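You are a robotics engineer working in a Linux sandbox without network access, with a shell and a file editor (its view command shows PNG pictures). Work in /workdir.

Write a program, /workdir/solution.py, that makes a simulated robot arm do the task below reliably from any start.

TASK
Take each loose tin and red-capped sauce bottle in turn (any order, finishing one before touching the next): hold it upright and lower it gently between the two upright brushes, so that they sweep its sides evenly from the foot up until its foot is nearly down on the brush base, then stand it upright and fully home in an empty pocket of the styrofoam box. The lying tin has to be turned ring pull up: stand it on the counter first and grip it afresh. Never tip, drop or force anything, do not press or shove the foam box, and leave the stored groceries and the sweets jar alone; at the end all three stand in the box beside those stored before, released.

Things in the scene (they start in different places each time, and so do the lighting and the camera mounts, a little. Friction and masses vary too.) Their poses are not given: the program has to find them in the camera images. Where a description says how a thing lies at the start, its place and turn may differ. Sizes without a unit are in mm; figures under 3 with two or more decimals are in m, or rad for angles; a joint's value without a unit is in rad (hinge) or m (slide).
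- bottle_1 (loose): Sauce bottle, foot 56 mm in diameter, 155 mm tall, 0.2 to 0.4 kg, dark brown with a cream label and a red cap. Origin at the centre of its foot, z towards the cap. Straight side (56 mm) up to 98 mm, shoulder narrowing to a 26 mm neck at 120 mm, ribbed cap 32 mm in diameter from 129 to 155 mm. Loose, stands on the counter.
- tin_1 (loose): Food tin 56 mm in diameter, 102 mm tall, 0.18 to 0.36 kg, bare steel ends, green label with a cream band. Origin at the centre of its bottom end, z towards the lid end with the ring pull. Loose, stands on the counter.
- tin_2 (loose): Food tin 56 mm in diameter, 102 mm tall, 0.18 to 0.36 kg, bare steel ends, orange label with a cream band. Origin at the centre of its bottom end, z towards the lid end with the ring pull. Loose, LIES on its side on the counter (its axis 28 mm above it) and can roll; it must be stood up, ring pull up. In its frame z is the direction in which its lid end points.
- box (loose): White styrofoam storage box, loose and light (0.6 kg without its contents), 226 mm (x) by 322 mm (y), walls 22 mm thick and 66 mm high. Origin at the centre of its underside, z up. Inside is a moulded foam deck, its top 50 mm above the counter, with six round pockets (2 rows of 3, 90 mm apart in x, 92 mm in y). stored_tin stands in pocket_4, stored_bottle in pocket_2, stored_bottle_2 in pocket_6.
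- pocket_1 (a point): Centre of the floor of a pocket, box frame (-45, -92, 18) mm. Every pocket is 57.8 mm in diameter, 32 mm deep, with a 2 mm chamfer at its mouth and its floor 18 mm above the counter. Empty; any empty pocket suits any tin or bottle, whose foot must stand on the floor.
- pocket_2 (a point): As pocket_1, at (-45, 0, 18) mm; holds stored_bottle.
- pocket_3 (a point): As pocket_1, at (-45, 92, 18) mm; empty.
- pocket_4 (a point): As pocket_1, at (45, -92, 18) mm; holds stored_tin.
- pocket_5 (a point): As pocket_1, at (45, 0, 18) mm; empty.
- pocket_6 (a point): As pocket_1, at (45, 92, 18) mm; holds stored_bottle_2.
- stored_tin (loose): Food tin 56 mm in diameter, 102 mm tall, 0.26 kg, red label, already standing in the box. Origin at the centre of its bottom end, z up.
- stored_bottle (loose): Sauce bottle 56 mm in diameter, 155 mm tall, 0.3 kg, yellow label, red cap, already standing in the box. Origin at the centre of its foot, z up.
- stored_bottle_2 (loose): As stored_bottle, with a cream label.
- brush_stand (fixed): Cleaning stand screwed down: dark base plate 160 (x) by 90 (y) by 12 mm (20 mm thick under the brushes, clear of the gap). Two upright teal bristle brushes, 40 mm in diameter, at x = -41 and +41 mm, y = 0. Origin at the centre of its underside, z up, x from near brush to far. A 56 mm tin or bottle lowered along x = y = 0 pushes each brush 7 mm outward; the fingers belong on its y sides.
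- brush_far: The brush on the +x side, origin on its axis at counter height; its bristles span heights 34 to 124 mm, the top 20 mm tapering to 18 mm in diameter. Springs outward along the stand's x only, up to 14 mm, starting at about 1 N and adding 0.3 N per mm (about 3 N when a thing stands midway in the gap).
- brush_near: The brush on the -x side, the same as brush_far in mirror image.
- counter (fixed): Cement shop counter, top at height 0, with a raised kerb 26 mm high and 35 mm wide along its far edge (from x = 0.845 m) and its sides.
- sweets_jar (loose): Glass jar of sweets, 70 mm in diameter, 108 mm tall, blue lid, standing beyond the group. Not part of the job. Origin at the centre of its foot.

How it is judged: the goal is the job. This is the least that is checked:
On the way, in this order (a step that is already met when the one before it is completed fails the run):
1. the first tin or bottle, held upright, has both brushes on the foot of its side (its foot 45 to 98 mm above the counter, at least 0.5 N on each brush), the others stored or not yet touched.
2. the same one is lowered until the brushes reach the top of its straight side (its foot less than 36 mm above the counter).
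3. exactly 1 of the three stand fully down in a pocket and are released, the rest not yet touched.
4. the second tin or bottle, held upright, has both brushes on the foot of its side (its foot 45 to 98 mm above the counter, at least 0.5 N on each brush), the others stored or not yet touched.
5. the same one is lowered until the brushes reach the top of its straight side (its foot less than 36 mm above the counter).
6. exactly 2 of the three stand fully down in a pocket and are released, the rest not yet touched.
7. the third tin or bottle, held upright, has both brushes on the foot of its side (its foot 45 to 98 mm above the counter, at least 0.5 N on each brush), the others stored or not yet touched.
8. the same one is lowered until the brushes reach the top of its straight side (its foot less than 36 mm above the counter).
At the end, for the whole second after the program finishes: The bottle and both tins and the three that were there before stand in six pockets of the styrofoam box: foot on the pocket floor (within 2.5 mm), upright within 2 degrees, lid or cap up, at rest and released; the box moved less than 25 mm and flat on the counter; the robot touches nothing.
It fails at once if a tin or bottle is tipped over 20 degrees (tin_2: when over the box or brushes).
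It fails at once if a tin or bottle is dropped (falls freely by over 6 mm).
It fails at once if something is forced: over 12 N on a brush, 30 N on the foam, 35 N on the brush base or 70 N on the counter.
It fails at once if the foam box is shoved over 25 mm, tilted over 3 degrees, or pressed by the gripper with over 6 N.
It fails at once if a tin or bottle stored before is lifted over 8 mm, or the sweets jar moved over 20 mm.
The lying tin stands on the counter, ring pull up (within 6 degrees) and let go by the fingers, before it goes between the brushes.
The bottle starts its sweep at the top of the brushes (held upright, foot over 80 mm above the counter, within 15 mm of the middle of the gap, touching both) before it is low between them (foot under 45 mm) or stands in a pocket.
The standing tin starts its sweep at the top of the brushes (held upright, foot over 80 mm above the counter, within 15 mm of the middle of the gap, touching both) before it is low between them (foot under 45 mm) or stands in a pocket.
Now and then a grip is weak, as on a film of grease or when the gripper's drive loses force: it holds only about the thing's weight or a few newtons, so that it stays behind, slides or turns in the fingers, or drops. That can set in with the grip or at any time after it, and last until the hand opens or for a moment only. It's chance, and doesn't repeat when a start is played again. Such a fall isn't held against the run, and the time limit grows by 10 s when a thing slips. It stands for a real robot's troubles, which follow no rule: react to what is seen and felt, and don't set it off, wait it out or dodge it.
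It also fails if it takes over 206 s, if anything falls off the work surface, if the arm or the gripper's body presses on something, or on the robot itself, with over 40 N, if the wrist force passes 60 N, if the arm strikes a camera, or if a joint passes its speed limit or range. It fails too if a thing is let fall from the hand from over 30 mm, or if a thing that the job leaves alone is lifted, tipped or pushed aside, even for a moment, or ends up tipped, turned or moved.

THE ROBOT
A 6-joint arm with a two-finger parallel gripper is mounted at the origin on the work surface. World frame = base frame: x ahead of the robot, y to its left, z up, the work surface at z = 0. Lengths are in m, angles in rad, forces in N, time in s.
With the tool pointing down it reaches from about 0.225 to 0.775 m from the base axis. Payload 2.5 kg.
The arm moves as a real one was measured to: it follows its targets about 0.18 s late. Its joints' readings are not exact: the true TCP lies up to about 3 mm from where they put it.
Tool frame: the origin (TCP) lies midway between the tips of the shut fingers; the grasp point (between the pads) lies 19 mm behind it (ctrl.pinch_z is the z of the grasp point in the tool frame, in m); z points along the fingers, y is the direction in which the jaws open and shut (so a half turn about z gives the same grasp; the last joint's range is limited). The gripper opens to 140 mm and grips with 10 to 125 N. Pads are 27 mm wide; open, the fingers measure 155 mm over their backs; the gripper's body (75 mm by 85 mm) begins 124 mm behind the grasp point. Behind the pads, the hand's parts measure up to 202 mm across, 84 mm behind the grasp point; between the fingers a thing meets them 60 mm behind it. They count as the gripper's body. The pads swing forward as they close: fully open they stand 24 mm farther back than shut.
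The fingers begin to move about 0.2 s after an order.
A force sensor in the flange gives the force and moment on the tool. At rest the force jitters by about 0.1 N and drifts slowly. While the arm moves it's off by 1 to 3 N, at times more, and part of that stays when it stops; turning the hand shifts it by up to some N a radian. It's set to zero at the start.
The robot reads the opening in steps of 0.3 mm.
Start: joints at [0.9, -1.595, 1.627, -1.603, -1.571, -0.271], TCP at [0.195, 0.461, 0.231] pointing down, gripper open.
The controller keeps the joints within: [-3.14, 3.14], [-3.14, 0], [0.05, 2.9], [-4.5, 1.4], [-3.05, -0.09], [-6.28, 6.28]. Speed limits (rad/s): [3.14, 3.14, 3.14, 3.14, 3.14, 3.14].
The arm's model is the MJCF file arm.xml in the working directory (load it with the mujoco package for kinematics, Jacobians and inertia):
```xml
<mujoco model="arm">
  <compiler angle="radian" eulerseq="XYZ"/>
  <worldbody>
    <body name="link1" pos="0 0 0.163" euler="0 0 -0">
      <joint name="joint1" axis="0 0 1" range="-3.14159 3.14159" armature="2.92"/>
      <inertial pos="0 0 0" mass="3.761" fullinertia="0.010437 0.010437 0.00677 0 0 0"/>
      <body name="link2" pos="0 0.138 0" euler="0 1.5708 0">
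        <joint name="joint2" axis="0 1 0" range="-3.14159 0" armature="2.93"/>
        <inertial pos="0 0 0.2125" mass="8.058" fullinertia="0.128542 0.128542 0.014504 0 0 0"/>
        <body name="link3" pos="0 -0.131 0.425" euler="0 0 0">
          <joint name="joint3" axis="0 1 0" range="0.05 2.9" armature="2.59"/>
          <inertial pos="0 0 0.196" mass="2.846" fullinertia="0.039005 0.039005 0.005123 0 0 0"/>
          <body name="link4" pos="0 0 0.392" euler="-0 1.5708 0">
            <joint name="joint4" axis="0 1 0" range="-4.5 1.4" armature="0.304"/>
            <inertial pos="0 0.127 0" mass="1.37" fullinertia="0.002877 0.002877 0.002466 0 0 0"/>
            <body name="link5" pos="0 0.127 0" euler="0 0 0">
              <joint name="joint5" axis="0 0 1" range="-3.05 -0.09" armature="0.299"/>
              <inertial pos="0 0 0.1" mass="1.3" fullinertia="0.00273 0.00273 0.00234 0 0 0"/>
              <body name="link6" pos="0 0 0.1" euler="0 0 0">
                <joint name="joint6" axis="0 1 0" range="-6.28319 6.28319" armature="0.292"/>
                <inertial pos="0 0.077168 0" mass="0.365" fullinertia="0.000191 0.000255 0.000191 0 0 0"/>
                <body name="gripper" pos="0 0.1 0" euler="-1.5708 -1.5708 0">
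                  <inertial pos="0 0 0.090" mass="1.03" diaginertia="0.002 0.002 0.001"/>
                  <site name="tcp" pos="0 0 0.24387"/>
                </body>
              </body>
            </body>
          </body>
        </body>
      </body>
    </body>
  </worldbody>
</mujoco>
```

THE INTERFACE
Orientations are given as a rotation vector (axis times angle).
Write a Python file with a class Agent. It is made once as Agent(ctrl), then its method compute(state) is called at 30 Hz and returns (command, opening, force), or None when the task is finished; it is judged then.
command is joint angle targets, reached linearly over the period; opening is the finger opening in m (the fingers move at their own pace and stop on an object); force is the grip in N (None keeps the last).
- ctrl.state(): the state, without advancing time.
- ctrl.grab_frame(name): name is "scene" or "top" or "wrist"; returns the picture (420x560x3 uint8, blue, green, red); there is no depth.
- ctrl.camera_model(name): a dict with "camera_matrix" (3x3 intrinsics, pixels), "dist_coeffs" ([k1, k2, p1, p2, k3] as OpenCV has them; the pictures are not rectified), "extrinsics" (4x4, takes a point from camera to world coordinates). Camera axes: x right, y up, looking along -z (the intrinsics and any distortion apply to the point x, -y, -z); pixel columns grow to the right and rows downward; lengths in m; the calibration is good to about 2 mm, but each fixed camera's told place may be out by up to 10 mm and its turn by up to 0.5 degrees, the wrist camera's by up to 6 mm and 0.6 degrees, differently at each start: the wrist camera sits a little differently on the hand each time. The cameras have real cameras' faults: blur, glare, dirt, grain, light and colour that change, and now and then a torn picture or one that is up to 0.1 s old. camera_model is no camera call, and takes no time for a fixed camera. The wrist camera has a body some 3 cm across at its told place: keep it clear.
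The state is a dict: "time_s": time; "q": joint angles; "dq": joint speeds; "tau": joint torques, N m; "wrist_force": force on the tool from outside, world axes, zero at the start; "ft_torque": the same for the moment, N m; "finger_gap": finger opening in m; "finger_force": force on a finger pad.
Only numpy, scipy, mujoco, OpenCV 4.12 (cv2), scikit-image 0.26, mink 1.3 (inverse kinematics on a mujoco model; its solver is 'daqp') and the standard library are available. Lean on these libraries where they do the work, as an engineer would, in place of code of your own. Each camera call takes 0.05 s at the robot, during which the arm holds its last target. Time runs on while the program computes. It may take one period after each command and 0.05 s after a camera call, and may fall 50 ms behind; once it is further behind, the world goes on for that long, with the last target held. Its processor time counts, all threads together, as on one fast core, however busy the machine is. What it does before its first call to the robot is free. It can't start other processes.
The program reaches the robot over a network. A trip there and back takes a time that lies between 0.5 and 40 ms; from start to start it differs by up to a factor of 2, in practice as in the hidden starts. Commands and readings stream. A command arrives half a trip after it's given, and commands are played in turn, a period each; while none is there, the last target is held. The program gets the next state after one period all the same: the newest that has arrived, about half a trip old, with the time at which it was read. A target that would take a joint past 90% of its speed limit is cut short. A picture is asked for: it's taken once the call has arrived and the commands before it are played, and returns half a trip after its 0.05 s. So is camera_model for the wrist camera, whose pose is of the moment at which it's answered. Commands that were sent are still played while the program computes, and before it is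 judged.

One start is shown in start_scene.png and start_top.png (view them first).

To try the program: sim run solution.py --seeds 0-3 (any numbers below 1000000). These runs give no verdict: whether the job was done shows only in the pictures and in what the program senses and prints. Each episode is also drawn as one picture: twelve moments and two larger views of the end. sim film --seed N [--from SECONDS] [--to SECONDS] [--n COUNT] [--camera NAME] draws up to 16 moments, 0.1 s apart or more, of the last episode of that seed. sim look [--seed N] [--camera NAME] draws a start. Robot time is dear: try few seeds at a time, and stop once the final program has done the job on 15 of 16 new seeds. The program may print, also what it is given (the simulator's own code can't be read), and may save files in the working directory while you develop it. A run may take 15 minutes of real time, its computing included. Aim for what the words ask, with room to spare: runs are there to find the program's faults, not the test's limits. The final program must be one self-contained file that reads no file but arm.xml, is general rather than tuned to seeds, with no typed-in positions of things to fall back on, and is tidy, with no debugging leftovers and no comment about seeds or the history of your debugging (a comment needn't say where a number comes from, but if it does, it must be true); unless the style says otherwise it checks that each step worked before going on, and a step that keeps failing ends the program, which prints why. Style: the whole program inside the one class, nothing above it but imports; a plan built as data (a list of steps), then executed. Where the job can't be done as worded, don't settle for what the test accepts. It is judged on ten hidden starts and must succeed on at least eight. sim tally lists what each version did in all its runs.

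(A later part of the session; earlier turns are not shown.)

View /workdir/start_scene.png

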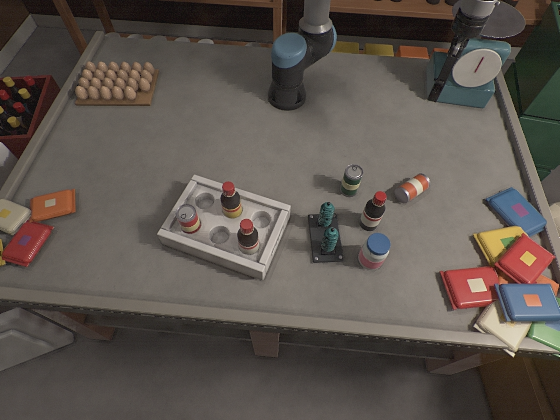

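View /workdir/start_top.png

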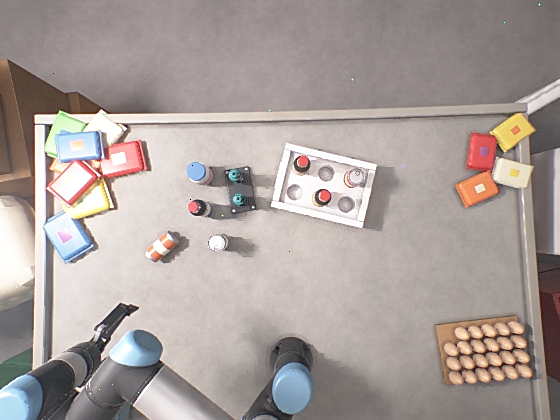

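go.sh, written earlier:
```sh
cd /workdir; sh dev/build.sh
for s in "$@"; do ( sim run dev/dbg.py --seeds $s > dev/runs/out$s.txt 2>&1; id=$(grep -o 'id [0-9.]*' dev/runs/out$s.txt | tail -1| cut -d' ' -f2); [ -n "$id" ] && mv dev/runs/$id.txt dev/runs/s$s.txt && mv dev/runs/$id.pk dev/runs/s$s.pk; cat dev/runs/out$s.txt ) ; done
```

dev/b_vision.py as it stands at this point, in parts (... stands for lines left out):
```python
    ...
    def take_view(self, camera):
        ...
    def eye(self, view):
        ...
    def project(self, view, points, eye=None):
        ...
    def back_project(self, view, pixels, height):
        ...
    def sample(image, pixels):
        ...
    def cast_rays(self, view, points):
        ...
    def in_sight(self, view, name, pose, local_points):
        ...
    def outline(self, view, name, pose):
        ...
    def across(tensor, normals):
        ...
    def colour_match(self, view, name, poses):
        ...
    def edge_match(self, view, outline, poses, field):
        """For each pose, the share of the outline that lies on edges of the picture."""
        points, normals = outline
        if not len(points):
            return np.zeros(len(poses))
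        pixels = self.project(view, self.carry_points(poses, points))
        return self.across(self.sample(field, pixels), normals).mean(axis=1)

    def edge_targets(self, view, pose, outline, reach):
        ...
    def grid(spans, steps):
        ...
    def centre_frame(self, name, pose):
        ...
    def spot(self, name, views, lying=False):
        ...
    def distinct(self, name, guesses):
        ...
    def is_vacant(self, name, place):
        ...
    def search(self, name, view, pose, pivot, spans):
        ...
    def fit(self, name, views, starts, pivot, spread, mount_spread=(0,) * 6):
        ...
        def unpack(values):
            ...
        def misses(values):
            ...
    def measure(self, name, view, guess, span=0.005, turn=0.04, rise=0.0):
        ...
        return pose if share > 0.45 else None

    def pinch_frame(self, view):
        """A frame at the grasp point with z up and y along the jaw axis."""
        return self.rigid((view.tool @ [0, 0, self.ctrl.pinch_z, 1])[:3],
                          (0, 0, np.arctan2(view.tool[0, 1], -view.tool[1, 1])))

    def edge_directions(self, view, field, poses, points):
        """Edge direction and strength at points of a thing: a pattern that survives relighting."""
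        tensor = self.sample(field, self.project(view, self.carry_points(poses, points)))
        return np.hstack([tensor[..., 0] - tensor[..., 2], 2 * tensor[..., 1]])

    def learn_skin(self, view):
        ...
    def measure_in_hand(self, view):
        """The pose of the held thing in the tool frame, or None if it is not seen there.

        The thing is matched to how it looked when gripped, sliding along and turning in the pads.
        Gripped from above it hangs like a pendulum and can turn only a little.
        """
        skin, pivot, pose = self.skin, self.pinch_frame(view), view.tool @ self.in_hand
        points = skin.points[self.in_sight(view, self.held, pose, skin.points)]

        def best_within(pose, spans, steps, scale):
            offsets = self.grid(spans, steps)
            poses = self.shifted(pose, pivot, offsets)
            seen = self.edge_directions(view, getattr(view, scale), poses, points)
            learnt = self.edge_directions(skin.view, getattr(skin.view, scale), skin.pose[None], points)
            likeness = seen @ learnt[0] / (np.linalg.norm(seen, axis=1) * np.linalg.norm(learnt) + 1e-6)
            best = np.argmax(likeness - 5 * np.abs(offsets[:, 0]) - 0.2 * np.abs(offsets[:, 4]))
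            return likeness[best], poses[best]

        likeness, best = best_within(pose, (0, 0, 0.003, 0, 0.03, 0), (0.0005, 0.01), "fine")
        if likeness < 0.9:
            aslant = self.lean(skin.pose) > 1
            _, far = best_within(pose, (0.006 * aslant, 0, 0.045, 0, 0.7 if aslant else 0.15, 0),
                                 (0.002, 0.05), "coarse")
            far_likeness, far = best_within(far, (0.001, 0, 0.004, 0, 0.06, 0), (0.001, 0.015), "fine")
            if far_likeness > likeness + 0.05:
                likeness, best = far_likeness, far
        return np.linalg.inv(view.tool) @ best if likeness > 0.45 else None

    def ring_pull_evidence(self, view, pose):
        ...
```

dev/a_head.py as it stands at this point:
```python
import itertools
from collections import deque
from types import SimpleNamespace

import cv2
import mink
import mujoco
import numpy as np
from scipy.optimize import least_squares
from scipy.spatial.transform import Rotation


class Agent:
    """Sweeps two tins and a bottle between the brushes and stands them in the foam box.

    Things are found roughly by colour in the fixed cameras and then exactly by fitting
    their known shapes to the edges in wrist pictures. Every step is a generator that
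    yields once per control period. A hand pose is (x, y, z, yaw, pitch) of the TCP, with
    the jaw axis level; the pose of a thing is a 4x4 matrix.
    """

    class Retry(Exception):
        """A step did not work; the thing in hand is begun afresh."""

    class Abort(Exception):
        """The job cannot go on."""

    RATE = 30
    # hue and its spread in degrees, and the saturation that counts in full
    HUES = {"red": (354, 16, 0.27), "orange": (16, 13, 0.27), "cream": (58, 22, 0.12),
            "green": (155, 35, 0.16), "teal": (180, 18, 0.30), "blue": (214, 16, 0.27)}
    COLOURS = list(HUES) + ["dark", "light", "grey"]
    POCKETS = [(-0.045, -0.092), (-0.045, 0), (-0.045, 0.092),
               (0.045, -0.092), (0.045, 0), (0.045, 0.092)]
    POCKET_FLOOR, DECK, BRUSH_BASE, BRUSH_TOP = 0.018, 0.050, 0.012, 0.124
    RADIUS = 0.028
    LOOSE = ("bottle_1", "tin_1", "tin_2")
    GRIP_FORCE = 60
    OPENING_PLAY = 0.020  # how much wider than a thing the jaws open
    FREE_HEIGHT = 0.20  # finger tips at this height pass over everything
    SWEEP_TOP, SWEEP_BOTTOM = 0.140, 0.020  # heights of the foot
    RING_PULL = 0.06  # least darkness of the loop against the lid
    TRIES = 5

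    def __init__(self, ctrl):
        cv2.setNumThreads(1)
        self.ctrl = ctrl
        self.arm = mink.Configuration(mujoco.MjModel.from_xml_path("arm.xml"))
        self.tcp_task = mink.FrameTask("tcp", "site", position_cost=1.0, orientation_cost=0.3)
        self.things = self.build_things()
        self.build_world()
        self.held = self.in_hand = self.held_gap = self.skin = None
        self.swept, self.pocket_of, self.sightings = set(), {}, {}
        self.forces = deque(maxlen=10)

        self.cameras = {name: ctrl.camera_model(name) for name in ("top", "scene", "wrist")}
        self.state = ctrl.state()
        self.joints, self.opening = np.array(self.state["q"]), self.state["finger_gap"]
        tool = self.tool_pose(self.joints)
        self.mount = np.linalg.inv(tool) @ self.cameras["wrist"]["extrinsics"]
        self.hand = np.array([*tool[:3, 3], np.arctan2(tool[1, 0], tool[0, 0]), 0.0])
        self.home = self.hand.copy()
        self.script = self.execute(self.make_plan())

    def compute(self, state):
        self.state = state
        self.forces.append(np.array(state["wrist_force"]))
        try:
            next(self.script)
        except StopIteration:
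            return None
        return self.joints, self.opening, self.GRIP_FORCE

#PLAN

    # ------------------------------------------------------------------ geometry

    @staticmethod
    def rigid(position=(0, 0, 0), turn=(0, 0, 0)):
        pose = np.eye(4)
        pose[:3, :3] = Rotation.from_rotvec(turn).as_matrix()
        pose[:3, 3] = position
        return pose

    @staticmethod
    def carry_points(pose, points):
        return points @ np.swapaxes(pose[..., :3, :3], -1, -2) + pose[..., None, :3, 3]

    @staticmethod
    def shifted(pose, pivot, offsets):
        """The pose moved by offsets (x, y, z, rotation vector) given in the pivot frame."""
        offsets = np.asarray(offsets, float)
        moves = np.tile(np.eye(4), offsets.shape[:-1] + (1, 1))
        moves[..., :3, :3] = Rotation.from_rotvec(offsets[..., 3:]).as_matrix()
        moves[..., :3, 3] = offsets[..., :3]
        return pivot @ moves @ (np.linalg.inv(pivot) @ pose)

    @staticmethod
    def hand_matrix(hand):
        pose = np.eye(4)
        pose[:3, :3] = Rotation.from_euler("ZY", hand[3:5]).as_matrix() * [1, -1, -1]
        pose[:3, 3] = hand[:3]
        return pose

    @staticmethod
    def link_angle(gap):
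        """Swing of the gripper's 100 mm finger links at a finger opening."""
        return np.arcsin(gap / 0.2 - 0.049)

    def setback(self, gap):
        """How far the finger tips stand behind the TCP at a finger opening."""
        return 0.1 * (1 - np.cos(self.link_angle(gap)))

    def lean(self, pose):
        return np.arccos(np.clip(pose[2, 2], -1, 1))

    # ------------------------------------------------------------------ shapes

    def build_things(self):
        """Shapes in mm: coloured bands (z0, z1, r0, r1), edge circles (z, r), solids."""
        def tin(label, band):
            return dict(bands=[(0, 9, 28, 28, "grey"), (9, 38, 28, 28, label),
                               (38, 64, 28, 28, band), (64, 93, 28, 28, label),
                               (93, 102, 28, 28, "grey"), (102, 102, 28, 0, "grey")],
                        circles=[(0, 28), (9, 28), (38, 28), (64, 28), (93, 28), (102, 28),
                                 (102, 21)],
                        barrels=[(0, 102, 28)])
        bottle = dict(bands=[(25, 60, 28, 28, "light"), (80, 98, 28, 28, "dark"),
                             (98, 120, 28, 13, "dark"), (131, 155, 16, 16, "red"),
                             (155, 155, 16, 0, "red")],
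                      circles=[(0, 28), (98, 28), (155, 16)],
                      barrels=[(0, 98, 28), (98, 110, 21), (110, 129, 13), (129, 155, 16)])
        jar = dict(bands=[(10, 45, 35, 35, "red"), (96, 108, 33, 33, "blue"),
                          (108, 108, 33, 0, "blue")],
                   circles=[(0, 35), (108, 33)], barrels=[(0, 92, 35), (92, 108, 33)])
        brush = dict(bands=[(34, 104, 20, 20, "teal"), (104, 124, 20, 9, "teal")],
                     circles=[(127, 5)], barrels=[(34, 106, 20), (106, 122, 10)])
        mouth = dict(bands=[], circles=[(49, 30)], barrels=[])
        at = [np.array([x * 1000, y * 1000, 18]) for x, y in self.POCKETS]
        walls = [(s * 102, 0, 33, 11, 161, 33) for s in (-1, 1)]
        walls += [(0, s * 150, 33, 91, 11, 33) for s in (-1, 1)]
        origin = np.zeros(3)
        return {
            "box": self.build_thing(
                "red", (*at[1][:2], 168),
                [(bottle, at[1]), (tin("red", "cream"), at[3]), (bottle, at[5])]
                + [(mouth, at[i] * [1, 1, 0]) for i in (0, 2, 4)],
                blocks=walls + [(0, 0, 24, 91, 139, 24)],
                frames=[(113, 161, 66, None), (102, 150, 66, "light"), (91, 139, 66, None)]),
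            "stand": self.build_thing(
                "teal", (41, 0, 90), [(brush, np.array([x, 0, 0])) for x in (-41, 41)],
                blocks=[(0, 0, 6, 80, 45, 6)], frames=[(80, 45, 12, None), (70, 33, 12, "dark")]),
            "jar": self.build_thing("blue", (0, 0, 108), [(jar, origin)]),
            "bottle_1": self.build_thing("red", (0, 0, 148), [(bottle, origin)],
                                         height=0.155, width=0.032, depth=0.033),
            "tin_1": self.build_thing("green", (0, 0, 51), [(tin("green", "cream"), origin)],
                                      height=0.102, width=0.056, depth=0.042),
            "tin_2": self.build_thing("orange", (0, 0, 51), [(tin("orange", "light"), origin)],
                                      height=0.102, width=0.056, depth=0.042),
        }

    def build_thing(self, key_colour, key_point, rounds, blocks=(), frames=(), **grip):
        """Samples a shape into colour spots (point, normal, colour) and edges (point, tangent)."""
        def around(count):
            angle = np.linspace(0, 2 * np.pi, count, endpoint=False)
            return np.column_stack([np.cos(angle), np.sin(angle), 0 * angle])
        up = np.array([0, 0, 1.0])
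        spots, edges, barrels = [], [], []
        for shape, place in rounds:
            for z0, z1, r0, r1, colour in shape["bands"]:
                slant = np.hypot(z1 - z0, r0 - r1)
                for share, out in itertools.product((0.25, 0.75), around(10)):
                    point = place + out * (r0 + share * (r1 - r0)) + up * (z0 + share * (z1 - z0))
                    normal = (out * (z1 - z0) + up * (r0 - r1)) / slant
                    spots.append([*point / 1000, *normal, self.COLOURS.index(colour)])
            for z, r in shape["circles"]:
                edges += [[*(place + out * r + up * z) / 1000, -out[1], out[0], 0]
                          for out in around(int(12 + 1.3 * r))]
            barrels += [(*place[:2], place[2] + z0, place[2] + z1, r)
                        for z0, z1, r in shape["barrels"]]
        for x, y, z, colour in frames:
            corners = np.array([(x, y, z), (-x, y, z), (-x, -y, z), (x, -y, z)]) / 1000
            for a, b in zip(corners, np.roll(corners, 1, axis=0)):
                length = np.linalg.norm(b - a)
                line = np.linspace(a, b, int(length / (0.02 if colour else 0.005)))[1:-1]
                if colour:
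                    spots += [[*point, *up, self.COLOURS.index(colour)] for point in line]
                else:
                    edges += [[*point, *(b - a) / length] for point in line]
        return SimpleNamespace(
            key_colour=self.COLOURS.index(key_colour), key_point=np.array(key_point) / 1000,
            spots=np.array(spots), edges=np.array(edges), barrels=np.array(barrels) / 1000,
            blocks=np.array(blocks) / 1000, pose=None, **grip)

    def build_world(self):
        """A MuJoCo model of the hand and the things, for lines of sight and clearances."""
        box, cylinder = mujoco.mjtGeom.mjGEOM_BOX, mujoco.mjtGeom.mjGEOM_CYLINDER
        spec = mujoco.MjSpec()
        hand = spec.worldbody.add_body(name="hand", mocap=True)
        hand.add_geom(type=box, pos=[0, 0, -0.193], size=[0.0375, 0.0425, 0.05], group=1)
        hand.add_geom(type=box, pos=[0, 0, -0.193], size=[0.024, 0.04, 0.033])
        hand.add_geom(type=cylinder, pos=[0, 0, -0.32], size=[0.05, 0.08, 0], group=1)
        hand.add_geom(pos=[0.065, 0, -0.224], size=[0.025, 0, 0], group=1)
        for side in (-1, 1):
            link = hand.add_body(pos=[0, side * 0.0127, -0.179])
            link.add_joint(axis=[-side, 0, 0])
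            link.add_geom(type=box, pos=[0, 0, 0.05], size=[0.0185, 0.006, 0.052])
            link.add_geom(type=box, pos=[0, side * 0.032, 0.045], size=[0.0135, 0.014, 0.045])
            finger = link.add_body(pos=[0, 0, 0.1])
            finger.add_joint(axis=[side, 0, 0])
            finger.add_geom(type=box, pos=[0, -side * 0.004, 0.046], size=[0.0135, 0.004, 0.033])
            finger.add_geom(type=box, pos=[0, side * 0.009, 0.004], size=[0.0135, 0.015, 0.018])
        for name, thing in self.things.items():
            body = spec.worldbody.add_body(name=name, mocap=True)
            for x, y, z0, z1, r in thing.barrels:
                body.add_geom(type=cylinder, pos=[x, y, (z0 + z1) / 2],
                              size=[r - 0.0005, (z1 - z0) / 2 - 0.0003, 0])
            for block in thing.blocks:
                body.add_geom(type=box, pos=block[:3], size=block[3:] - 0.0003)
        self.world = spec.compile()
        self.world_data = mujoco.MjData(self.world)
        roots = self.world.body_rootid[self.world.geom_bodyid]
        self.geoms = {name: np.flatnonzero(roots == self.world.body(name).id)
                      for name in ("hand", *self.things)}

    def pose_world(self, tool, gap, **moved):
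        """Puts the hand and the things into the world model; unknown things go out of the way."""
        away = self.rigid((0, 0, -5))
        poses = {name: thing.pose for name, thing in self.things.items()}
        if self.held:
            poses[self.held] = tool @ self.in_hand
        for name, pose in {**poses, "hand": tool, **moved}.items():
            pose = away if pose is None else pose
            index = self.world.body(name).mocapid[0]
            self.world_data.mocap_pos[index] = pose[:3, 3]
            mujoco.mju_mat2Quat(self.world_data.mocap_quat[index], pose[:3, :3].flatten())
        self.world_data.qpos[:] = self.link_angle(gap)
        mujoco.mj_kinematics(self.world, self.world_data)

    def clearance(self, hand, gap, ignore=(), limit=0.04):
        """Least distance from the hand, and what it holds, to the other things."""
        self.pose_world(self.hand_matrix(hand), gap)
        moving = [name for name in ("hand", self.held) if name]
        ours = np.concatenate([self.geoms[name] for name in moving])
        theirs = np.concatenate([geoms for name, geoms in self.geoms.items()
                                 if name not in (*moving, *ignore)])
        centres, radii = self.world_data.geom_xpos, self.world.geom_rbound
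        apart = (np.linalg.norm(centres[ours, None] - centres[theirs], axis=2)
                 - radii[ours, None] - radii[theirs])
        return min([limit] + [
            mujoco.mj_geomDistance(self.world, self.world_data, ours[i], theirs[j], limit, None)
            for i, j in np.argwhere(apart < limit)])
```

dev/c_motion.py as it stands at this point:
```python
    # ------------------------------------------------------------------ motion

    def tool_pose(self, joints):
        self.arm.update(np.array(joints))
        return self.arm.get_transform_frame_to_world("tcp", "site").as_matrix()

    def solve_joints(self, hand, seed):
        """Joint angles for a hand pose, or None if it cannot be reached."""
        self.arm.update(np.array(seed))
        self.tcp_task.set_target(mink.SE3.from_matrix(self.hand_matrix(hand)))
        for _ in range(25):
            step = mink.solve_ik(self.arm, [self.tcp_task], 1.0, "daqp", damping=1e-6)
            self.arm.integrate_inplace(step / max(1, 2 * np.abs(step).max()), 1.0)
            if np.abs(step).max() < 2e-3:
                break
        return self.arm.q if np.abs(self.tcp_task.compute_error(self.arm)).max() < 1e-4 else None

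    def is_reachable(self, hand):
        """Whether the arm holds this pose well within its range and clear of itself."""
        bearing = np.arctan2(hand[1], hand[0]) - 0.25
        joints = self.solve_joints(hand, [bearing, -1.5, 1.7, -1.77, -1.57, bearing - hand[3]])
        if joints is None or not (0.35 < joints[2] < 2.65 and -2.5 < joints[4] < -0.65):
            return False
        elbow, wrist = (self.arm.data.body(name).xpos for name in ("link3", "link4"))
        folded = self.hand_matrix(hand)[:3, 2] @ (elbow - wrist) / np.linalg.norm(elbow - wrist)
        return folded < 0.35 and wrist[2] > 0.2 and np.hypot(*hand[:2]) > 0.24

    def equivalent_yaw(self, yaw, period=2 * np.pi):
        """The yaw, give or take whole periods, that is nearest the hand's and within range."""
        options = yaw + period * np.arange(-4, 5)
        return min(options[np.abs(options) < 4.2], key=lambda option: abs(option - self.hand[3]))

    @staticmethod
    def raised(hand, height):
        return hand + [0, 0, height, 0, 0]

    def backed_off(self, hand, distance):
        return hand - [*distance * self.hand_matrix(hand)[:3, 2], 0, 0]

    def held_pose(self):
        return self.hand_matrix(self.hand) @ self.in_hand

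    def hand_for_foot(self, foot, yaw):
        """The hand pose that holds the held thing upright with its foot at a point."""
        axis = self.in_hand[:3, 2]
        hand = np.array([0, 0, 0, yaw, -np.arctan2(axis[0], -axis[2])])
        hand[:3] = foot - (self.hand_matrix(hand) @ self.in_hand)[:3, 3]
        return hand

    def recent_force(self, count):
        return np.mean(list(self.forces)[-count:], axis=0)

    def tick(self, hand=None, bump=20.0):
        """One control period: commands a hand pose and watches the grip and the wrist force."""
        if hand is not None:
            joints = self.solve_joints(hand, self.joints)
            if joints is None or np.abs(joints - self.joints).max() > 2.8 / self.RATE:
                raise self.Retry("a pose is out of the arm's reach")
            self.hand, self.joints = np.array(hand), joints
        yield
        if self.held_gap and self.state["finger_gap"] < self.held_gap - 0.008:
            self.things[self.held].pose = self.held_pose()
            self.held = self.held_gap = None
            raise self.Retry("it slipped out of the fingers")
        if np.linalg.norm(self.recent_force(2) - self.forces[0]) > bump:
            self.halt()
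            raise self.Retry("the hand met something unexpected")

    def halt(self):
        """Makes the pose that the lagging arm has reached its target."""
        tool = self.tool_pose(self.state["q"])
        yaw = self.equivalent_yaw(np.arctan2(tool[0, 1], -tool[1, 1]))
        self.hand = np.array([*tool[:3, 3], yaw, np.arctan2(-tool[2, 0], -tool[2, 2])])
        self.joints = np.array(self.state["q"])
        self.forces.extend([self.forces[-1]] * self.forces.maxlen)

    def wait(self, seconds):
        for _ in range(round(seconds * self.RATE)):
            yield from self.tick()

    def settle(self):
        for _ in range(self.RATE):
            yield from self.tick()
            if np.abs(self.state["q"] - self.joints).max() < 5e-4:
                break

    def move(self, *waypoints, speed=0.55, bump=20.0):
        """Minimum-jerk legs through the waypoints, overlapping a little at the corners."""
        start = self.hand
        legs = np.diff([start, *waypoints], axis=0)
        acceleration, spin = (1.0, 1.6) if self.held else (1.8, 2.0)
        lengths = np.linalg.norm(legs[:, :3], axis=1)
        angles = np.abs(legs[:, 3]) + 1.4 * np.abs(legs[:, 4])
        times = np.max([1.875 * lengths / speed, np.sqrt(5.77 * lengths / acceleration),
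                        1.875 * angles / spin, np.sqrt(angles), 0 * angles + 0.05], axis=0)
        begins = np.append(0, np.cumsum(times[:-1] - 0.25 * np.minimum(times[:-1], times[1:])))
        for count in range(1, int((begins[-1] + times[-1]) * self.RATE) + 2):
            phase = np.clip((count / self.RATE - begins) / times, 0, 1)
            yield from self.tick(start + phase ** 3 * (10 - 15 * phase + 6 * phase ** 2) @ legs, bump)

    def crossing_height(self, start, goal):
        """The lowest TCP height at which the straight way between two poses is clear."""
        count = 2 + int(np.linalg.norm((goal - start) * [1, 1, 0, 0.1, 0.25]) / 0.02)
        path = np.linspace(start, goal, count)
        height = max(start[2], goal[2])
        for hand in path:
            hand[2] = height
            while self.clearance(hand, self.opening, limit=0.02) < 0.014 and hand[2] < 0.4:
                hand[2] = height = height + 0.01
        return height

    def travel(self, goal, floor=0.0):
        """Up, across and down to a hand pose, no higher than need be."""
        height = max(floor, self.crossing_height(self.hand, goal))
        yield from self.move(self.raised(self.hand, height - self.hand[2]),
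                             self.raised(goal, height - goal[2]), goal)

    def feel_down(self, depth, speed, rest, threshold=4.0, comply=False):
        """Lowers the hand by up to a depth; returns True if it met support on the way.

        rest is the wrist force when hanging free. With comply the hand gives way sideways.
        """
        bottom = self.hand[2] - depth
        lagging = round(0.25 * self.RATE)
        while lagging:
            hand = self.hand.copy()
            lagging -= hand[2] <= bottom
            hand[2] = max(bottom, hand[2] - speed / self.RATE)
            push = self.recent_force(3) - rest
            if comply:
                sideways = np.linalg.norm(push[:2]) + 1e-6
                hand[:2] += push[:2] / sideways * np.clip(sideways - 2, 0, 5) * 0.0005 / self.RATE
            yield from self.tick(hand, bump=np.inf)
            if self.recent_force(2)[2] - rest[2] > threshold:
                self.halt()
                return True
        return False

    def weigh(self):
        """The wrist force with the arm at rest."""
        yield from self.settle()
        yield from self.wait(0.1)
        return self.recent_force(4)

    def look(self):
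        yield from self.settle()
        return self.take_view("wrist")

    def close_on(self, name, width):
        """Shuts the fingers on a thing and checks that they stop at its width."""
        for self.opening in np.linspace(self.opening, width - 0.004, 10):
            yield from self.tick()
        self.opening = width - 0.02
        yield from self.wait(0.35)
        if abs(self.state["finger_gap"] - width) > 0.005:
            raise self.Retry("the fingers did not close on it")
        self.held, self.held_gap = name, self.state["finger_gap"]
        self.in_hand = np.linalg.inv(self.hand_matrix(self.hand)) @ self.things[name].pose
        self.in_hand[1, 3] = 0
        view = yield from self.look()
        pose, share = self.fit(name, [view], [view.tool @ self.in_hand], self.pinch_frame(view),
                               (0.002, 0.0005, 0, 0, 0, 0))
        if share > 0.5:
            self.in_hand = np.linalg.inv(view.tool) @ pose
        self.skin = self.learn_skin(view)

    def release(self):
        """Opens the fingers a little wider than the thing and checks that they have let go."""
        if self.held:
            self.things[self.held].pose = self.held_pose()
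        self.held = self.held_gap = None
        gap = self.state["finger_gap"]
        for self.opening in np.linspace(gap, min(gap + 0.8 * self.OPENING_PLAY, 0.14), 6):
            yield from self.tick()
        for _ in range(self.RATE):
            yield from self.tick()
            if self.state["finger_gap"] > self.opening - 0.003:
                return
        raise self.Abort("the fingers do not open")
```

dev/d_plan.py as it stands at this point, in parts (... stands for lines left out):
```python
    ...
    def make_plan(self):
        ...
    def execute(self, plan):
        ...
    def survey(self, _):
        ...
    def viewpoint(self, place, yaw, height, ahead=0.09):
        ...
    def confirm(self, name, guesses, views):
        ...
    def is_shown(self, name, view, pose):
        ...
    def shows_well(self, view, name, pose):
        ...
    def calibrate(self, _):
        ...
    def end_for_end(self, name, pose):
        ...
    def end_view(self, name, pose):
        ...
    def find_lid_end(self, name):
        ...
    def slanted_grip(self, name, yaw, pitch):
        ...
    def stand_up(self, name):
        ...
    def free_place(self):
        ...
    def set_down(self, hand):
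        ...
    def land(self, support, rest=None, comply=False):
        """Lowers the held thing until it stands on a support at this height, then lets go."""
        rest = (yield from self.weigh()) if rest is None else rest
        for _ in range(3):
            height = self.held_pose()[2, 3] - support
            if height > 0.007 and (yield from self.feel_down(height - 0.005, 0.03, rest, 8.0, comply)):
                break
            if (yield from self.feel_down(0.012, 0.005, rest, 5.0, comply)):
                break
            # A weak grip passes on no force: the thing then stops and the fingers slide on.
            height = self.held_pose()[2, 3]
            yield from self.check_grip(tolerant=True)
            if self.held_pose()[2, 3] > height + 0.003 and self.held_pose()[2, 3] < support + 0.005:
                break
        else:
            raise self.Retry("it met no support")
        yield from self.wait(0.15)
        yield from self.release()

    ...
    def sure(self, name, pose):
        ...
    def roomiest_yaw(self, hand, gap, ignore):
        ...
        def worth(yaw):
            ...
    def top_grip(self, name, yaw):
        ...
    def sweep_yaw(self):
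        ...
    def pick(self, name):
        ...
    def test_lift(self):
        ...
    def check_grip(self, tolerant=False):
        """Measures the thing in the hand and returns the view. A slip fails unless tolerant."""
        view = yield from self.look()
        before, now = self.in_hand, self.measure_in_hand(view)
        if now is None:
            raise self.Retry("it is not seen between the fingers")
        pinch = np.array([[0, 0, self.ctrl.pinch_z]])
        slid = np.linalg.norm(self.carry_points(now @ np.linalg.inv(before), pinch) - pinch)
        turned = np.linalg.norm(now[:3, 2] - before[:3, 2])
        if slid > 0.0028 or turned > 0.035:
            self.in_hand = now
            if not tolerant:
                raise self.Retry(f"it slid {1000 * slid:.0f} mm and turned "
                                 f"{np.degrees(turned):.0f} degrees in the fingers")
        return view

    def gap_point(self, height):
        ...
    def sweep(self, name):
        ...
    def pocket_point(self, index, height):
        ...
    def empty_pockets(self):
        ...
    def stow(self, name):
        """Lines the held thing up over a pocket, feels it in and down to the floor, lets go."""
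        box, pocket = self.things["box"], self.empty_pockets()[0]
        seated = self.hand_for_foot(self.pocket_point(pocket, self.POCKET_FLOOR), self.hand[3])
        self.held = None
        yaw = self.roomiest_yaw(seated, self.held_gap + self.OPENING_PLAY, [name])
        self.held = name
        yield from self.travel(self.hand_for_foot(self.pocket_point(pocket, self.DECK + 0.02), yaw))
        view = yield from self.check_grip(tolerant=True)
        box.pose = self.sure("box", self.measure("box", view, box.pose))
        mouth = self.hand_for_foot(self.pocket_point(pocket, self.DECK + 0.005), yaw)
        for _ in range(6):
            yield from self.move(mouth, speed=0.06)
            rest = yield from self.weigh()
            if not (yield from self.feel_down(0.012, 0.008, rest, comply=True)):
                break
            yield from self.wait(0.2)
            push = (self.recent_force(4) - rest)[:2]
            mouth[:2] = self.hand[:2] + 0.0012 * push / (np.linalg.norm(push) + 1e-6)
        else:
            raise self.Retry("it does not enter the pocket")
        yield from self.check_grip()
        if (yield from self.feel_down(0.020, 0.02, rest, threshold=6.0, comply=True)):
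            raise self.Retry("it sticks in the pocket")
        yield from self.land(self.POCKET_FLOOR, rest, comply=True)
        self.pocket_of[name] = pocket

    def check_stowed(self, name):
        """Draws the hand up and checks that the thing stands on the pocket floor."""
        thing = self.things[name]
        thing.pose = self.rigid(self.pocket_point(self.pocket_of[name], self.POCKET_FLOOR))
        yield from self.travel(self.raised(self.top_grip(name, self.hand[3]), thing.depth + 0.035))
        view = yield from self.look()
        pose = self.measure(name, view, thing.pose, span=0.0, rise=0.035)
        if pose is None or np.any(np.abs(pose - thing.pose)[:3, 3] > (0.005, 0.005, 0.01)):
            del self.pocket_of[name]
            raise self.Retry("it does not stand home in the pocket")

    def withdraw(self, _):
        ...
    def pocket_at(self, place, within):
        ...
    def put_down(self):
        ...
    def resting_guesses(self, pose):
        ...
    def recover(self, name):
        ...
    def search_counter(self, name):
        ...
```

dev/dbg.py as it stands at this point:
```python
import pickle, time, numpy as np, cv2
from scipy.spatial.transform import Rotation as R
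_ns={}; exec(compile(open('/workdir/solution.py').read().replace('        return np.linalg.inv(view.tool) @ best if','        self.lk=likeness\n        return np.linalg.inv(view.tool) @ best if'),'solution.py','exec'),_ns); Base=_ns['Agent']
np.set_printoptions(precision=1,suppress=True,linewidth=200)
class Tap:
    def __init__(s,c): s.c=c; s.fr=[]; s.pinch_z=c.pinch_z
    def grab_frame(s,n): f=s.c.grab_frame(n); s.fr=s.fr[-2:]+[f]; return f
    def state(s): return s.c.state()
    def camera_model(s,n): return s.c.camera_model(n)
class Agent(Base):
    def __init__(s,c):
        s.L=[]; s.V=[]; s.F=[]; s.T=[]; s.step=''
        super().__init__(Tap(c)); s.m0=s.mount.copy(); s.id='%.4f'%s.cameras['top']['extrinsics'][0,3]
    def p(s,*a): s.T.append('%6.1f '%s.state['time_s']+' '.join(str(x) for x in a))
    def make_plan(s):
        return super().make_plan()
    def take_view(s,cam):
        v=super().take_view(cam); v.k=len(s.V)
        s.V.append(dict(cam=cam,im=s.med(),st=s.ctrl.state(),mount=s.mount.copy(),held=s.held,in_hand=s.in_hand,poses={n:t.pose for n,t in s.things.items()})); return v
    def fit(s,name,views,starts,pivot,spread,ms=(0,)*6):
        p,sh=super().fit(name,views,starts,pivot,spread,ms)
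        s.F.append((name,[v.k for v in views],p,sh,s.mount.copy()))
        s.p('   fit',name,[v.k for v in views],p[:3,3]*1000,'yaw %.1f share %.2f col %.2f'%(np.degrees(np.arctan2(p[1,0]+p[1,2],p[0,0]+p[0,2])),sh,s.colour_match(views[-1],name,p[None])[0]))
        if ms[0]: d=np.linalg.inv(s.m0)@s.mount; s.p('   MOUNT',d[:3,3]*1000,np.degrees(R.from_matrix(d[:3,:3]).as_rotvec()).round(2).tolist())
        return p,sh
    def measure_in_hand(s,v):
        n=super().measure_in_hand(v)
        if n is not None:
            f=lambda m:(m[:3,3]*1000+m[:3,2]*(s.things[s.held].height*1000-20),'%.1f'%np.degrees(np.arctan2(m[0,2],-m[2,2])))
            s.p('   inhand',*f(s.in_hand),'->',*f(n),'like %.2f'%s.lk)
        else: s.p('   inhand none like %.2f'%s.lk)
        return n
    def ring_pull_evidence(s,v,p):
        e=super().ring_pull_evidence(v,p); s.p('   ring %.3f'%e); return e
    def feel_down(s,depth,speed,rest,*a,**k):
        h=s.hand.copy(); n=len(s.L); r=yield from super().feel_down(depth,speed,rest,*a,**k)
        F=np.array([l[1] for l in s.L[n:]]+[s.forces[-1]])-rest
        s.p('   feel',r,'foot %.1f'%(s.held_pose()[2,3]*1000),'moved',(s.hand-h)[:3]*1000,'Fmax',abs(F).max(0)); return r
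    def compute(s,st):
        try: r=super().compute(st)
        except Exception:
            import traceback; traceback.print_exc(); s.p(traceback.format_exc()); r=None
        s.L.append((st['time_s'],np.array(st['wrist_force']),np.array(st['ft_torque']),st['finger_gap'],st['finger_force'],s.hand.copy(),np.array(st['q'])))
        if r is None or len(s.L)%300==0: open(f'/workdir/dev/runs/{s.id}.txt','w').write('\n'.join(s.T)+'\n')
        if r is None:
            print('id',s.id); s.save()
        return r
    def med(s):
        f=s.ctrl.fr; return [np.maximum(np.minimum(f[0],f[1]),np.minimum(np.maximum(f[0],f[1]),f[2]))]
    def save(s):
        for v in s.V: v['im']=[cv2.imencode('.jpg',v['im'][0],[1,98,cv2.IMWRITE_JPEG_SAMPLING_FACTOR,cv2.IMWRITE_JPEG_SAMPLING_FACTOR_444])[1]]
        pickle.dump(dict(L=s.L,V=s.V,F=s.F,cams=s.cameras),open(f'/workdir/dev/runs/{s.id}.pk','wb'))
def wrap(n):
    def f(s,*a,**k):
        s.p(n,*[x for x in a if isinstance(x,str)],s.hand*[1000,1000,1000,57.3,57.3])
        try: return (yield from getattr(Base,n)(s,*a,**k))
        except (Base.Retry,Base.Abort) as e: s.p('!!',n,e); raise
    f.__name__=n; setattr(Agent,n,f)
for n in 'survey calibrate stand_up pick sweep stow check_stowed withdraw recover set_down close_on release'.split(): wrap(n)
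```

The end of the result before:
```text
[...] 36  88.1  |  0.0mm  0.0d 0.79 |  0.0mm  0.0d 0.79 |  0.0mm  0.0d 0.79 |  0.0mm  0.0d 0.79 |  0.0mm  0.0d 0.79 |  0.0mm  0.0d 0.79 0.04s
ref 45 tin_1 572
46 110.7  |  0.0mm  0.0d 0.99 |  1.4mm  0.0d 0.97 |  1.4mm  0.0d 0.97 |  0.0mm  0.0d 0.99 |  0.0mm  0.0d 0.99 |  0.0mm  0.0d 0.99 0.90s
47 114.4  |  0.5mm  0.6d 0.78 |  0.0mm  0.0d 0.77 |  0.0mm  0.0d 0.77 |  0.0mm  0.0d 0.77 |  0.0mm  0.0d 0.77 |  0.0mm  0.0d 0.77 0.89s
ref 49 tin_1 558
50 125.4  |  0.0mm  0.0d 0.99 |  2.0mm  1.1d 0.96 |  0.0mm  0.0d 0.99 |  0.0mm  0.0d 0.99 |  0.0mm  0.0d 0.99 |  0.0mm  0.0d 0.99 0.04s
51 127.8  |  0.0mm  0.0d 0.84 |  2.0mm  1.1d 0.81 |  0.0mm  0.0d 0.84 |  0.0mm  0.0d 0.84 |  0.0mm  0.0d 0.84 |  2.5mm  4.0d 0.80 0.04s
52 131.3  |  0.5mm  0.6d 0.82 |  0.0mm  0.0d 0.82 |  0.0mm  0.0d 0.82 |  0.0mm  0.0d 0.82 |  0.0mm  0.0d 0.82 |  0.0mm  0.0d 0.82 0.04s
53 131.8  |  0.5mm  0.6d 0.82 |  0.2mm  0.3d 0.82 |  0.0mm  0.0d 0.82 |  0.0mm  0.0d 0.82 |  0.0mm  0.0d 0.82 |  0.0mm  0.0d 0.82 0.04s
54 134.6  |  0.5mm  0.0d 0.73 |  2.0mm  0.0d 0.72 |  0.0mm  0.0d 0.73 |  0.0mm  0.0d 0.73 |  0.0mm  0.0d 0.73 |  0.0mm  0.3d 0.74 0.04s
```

```bash
cd /workdir; python - <<'E'
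p='dev/b_vision.py'; s=open(p).read()
s=s.replace('''            best = np.argmax(likeness - 5 * np.abs(offsets[:, 0]) - 0.2 * np.abs(offsets[:, 4]))
''','''            best = np.argmax(likeness - np.abs(offsets).clip(0, [1, 0, 0.005, 0, 1, 0])
                             @ [5, 0, 4, 0, 0.2, 0])
''')
s=s.replace('''        def best_within(pose, spans, steps, scale):
            offsets = self.grid(spans, steps)
            poses = self.shifted(pose, pivot, offsets)
            seen = self.edge_directions(view, getattr(view, scale), poses, points)
            learnt = self.edge_directions(skin.view, getattr(skin.view, scale), skin.pose[None], points)
''','''        def best_within(pose, spans, steps, scale):
            offsets = self.grid(spans, steps)
            poses = self.shifted(pose, pivot, offsets)
            used = points[::2] if scale == "coarse" else points
            seen = self.edge_directions(view, scale, poses, used)
            learnt = self.edge_directions(skin.view, scale, skin.pose[None], used)
''').replace("def edge_directions(self, view, field,","def edge_directions(self, view, scale,").replace('''        tensor = self.sample(field, self.project(view, self.carry_points(poses, points)))
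        return np.hstack''','''        pixels = self.project(view, self.carry_points(poses, points))
        tensor = self.sample(getattr(view, scale), pixels)
        return np.hstack''').replace("points = skin.points[self.in_sight(view, self.held, pose, skin.points)]\n","points = skin.points[self.in_sight(view, self.held, pose, skin.points)]\n        if len(points) < 50:\n            return None\n")
open(p,'w').write(s)

p='dev/a_head.py'; s=open(p).read()
s=s.replace('self.forces.append(np.array(state["wrist_force"]))','self.loads.append(np.append(state["wrist_force"], state["ft_torque"]))').replace("self.forces","self.loads")
open(p,'w').write(s)

p='dev/c_motion.py'; s=open(p).read()
i=s.index('    def recent_force'); j=s.index('    def halt')
s=s[:i]+'''    def recent_load(self, count):
        """The wrist force and moment, averaged over the last readings."""
        return np.mean(list(self.loads)[-count:], axis=0)

    def joint_path(self, hands):
        path = [self.joints]
        for hand in hands:
            path.append(self.solve_joints(hand, path[-1]))
            if path[-1] is None:
                raise self.Retry("a pose is out of the arm's reach")
        return path[1:]

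    def tick(self, bump=20.0):
        """One control period. Watches the grip, and backs away if the wrist force jumps."""
        yield
        if self.held_gap and self.state["finger_gap"] < self.held_gap - 0.008:
            self.things[self.held].pose = self.held_pose()
            self.held = self.held_gap = None
            raise self.Retry("it slipped out of the fingers")
        jump = (self.recent_load(2) - self.loads[0])[:3]
        if np.linalg.norm(jump) > bump:
            self.halt()
            yield from self.move(self.hand + [*0.005 * jump / np.linalg.norm(jump), 0, 0], bump=np.inf)
            for _ in range(self.loads.maxlen * 2):
                yield
            raise self.Retry("the hand met something unexpected")

'''+s[j:]
s=s.replace("        self.forces.extend([self.forces[-1]] * self.forces.maxlen)\n","        self.loads.extend([self.loads[-1]] * self.loads.maxlen)\n")
i=s.index('        for count in range(1, int((begins'); j=s.index('    def crossing_height')
s=s[:i]+'''        count = int((begins[-1] + times[-1]) * self.RATE) + 1
        for _ in range(3):
            clock = np.linspace(0, begins[-1] + times[-1], count + 1)[1:, None]
            phase = np.clip((clock - begins) / times, 0, 1)
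            hands = start + phase ** 3 * (10 - 15 * phase + 6 * phase ** 2) @ legs
            path = self.joint_path(hands)
            haste = np.abs(np.diff([self.joints, *path], axis=0)).max() * self.RATE / self.JOINT_SPEED
            if haste <= 1:
                break
            count = int(count * min(haste, 2) * 1.02) + 1
        else:
            raise self.Retry("the way leads too near a singular pose of the arm")
        for self.hand, self.joints in zip(hands, path):
            yield from self.tick(bump)

'''+s[j:]
s=s.replace('''            push = self.recent_force(3) - rest
''','''            push = self.recent_load(3) - rest
''').replace('''            yield from self.tick(hand, bump=np.inf)
            if self.recent_force(2)''','''            self.hand, self.joints = hand, self.joint_path([hand])[0]
            yield from self.tick(bump=np.inf)
            if self.recent_load(2)''').replace("recent_force","recent_load").replace("rest is the wrist force when","rest is the wrist load when").replace("The wrist force with the arm at rest","The wrist load with the arm at rest")
open(p,'w').write(s)
p='dev/a_head.py'; s=open(p).read()
s=s.replace("    GRIP_FORCE = 60\n","    GRIP_FORCE = 60\n    JOINT_SPEED = 2.2\n"); open(p,'w').write(s)

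p='dev/d_plan.py'; s=open(p).read()
s=s.replace('''            push = (self.recent_force(4) - rest)[:2]
            mouth[:2] = self.hand[:2] + 0.0012 * push / (np.linalg.norm(push) + 1e-6)
''','''            yield from self.wait(0.15)
            mouth[:2] = self.hand[:2] + 0.0015 * self.way_in(self.recent_load(5) - rest)
''').replace('''    def check_stowed(''','''    def way_in(self, load):
        """The direction of the pocket from the load on a foot that has met its chamfer or rim."""
        direction = load[:2]
        if np.linalg.norm(direction) < 1.2:
            flange = self.backed_off(self.hand, 0.244)[:3]
            moment = load[3:] - np.cross(self.held_pose()[:3, 3] - flange, load[:3])
            direction = np.array([moment[1], -moment[0]])
        return direction / (np.linalg.norm(direction) + 1e-9)

    def check_stowed(''')
s=s.replace('''        pose = self.measure(name, view, thing.pose, span=0.0, rise=0.035)
        if pose is None or np.any(np.abs(pose - thing.pose)[:3, 3] > (0.005, 0.005, 0.01)):''','''        pose, share = self.fit(name, [view], [thing.pose], self.centre_frame(name, thing.pose),
                               (0.001, 0.001, 0.003, 0, 0, 0))
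        if share < 0.4 or np.any(np.abs(pose - thing.pose)[:3, 3] > (0.004, 0.004, 0.01)):''')
s=s.replace('''        if now is None:
            raise self.Retry("it is not seen between the fingers")
''','''        if now is None:
            if tolerant:
                return view
            raise self.Retry("it is not seen between the fingers")
''')
open(p,'w').write(s)
p='dev/dbg.py'; s=open(p).read()
s=s.replace("[s.forces[-1]])-rest","[s.loads[-1][:3]])-rest[:3]"); open(p,'w').write(s)
E
cat > dev/sum.sh <<'E'
for s in "$@"; do echo "== $s"; grep -E "feel True|ring|MOUNT|!!" /workdir/dev/runs/s$s.txt | cut -c1-100; done
E
time sh dev/go.sh 9 6 4 12; sh dev/sum.sh 9 6 4 12
```

```text
seed 9: ran (124.06 s, 3.44 s of it while the program computed)
  peaks (forces smoothed over 0.04 s; joint_speed as a share of its limit): {'wrist_N': 50.84, 'joint_speed': 0.65}
  printed:
    73.4 s, stand_up tin_2: it slid 3 mm and turned 1 degrees in the fingers
    102.0 s, sweep tin_2: it jammed between the brushes
    103.2 s, sweep tin_2: the hand met something unexpected
    121.6 s, sweep tin_2: it jammed between the brushes
    122.7 s, sweep tin_2: the hand met something unexpected
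    Stopped: tin_2 failed 5 times.
    id 0.4551
seed 9 drawn, picture: /workdir/pics/film_30_9.png
1 run
seed 6: ran (120.16 s, 2.23 s of it while the program computed)
  peaks (forces smoothed over 0.04 s; joint_speed as a share of its limit): {'wrist_N': 8.77, 'joint_speed': 0.67}
  printed:
    75.8 s, stand_up tin_2: it slid 3 mm and turned 0 degrees in the fingers
    Done: all three were swept and stand in the box.
    id 0.4775
seed 6 drawn, picture: /workdir/pics/film_31_6.png
1 run
seed 4: ran (120.97 s, 2.23 s of it while the program computed)
  peaks (forces smoothed over 0.04 s; joint_speed as a share of its limit): {'wrist_N': 7.6, 'joint_speed': 0.65}
  printed:
    92.5 s, pick tin_2: it slid 11 mm and turned 0 degrees in the fingers
    Done: all three were swept and stand in the box.
    id 0.4420
seed 4 drawn, picture: /workdir/pics/film_32_4.png
1 run
seed 12: ran (109.87 s, 1.94 s of it while the program computed)
  peaks (forces smoothed over 0.04 s; joint_speed as a share of its limit): {'wrist_N': 7.9, 'joint_speed': 0.65}
  printed:
    81.0 s, pick tin_2: no ring pull shows on top
    Done: all three were swept and stand in the box.
    id 0.4597
seed 12 drawn, picture: /workdir/pics/film_33_12.png
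1 run
== 9
   5.2    ring 0.232
  14.6    MOUNT [-2.7  1.3  1.6] [-0.4, 0.14, -0.3]
  37.9    feel True foot 18.4 moved [-0.   0.1 -4.6] Fmax [0.5 1.7 7. ]
  42.1    ring 0.305
  62.2    feel True foot 18.3 moved [ 0.1 -0.  -4.7] Fmax [0.6 0.9 7. ]
  66.5    ring 0.187
  73.0    feel True foot 29.5 moved [ 0.1  0.  -6.3] Fmax [1.5 0.5 6.8]
  73.4 !! stand_up it slid 3 mm and turned 1 degrees in the fingers
  78.4    ring 0.232
  90.9    feel True foot -1.6 moved [ 0.   0.1 -6.6] Fmax [1.5 1.6 9.3]
  94.9    ring 0.211
 102.0    feel True foot 121.4 moved [  0.4   0.  -13.6] Fmax [ 1.4  0.5 18.6]
 102.0 !! sweep it jammed between the brushes
 103.2 !! recover the hand met something unexpected
 109.8    feel True foot 11.0 moved [ 0.5 -0.  -6. ] Fmax [0.9 0.7 6.6]
 112.0    ring 0.244
 113.1    ring 0.298
 121.6    feel True foot 27.2 moved [   0.8    0.  -107.8] Fmax [ 4.5  1.2 33.1]
 121.6 !! sweep it jammed between the brushes
 122.7 !! recover the hand met something unexpected
== 6
   5.9    ring 0.256
  15.4    MOUNT [-2.3  0.5 -0.3] [0.19, -0.13, -0.13]
  39.9    feel True foot 18.7 moved [-0.   0.1 -4.3] Fmax [0.9 0.9 5.8]
  43.5    ring 0.448
  63.5    feel True foot 18.9 moved [-0.1  0.  -4.1] Fmax [1.2 0.7 6.2]
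  69.1    ring 0.272
  75.4    feel True foot 27.8 moved [-0.1 -0.  -9.2] Fmax [2.1 0.9 6.1]
  75.8 !! stand_up it slid 3 mm and turned 0 degrees in the fingers
  81.0    ring 0.272
  91.6    feel True foot 1.8 moved [-0.1 -0.  -3.2] Fmax [1.3 1.7 6.6]
  95.3    ring 0.467
 116.1    feel True foot 19.9 moved [ 0.   0.1 -3.1] Fmax [0.7 1.2 7.4]
== 4
   4.5    ring 0.203
  14.2    MOUNT [-0.2 -2.7  6.7] [0.14, -0.04, -0.21]
  37.3    feel True foot 18.2 moved [-0.   0.1 -4.8] Fmax [1.1 1.5 6.1]
  41.4    ring 0.425
  61.5    feel True foot 18.3 moved [ 0.   0.  -4.7] Fmax [1.5 1.1 7.2]
  66.2    ring 0.005
  68.9    ring 0.281
  82.6    feel True foot -2.4 moved [-0.   0.  -7.4] Fmax [1.5 0.9 6.6]
  86.8    ring 0.387
  92.5 !! pick it slid 11 mm and turned 0 degrees in the fingers
  94.4    ring 0.328
  95.6    ring 0.382
 116.9    feel True foot 18.1 moved [ 0.   0.  -4.9] Fmax [1.  1.4 8.1]
== 12
   4.4    ring 0.302
  13.6    MOUNT [-0.6 -1.  -0.5] [0.01, -0.28, 0.03]
  37.3    feel True foot 18.0 moved [ 0.  0. -5.] Fmax [0.9 0.7 7.1]
  41.7    ring 0.427
  61.3    feel True foot 20.4 moved [ 0.1 -0.1 -2.6] Fmax [0.6 0.7 7.5]
  65.8    ring 0.349
  77.7    feel True foot 1.5 moved [-0.1 -0.  -3.5] Fmax [0.9 1.4 7.3]
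  81.0    ring 0.023
  81.0 !! pick no ring pull shows on top
  83.1    ring 0.353
  84.3    ring 0.413
 105.9    feel True foot 18.3 moved [ 0.  -0.  -4.7] Fmax [0.7 1.8 6.9]

real	15m35.335s
user	0m0.181s
sys	0m0.098s
```

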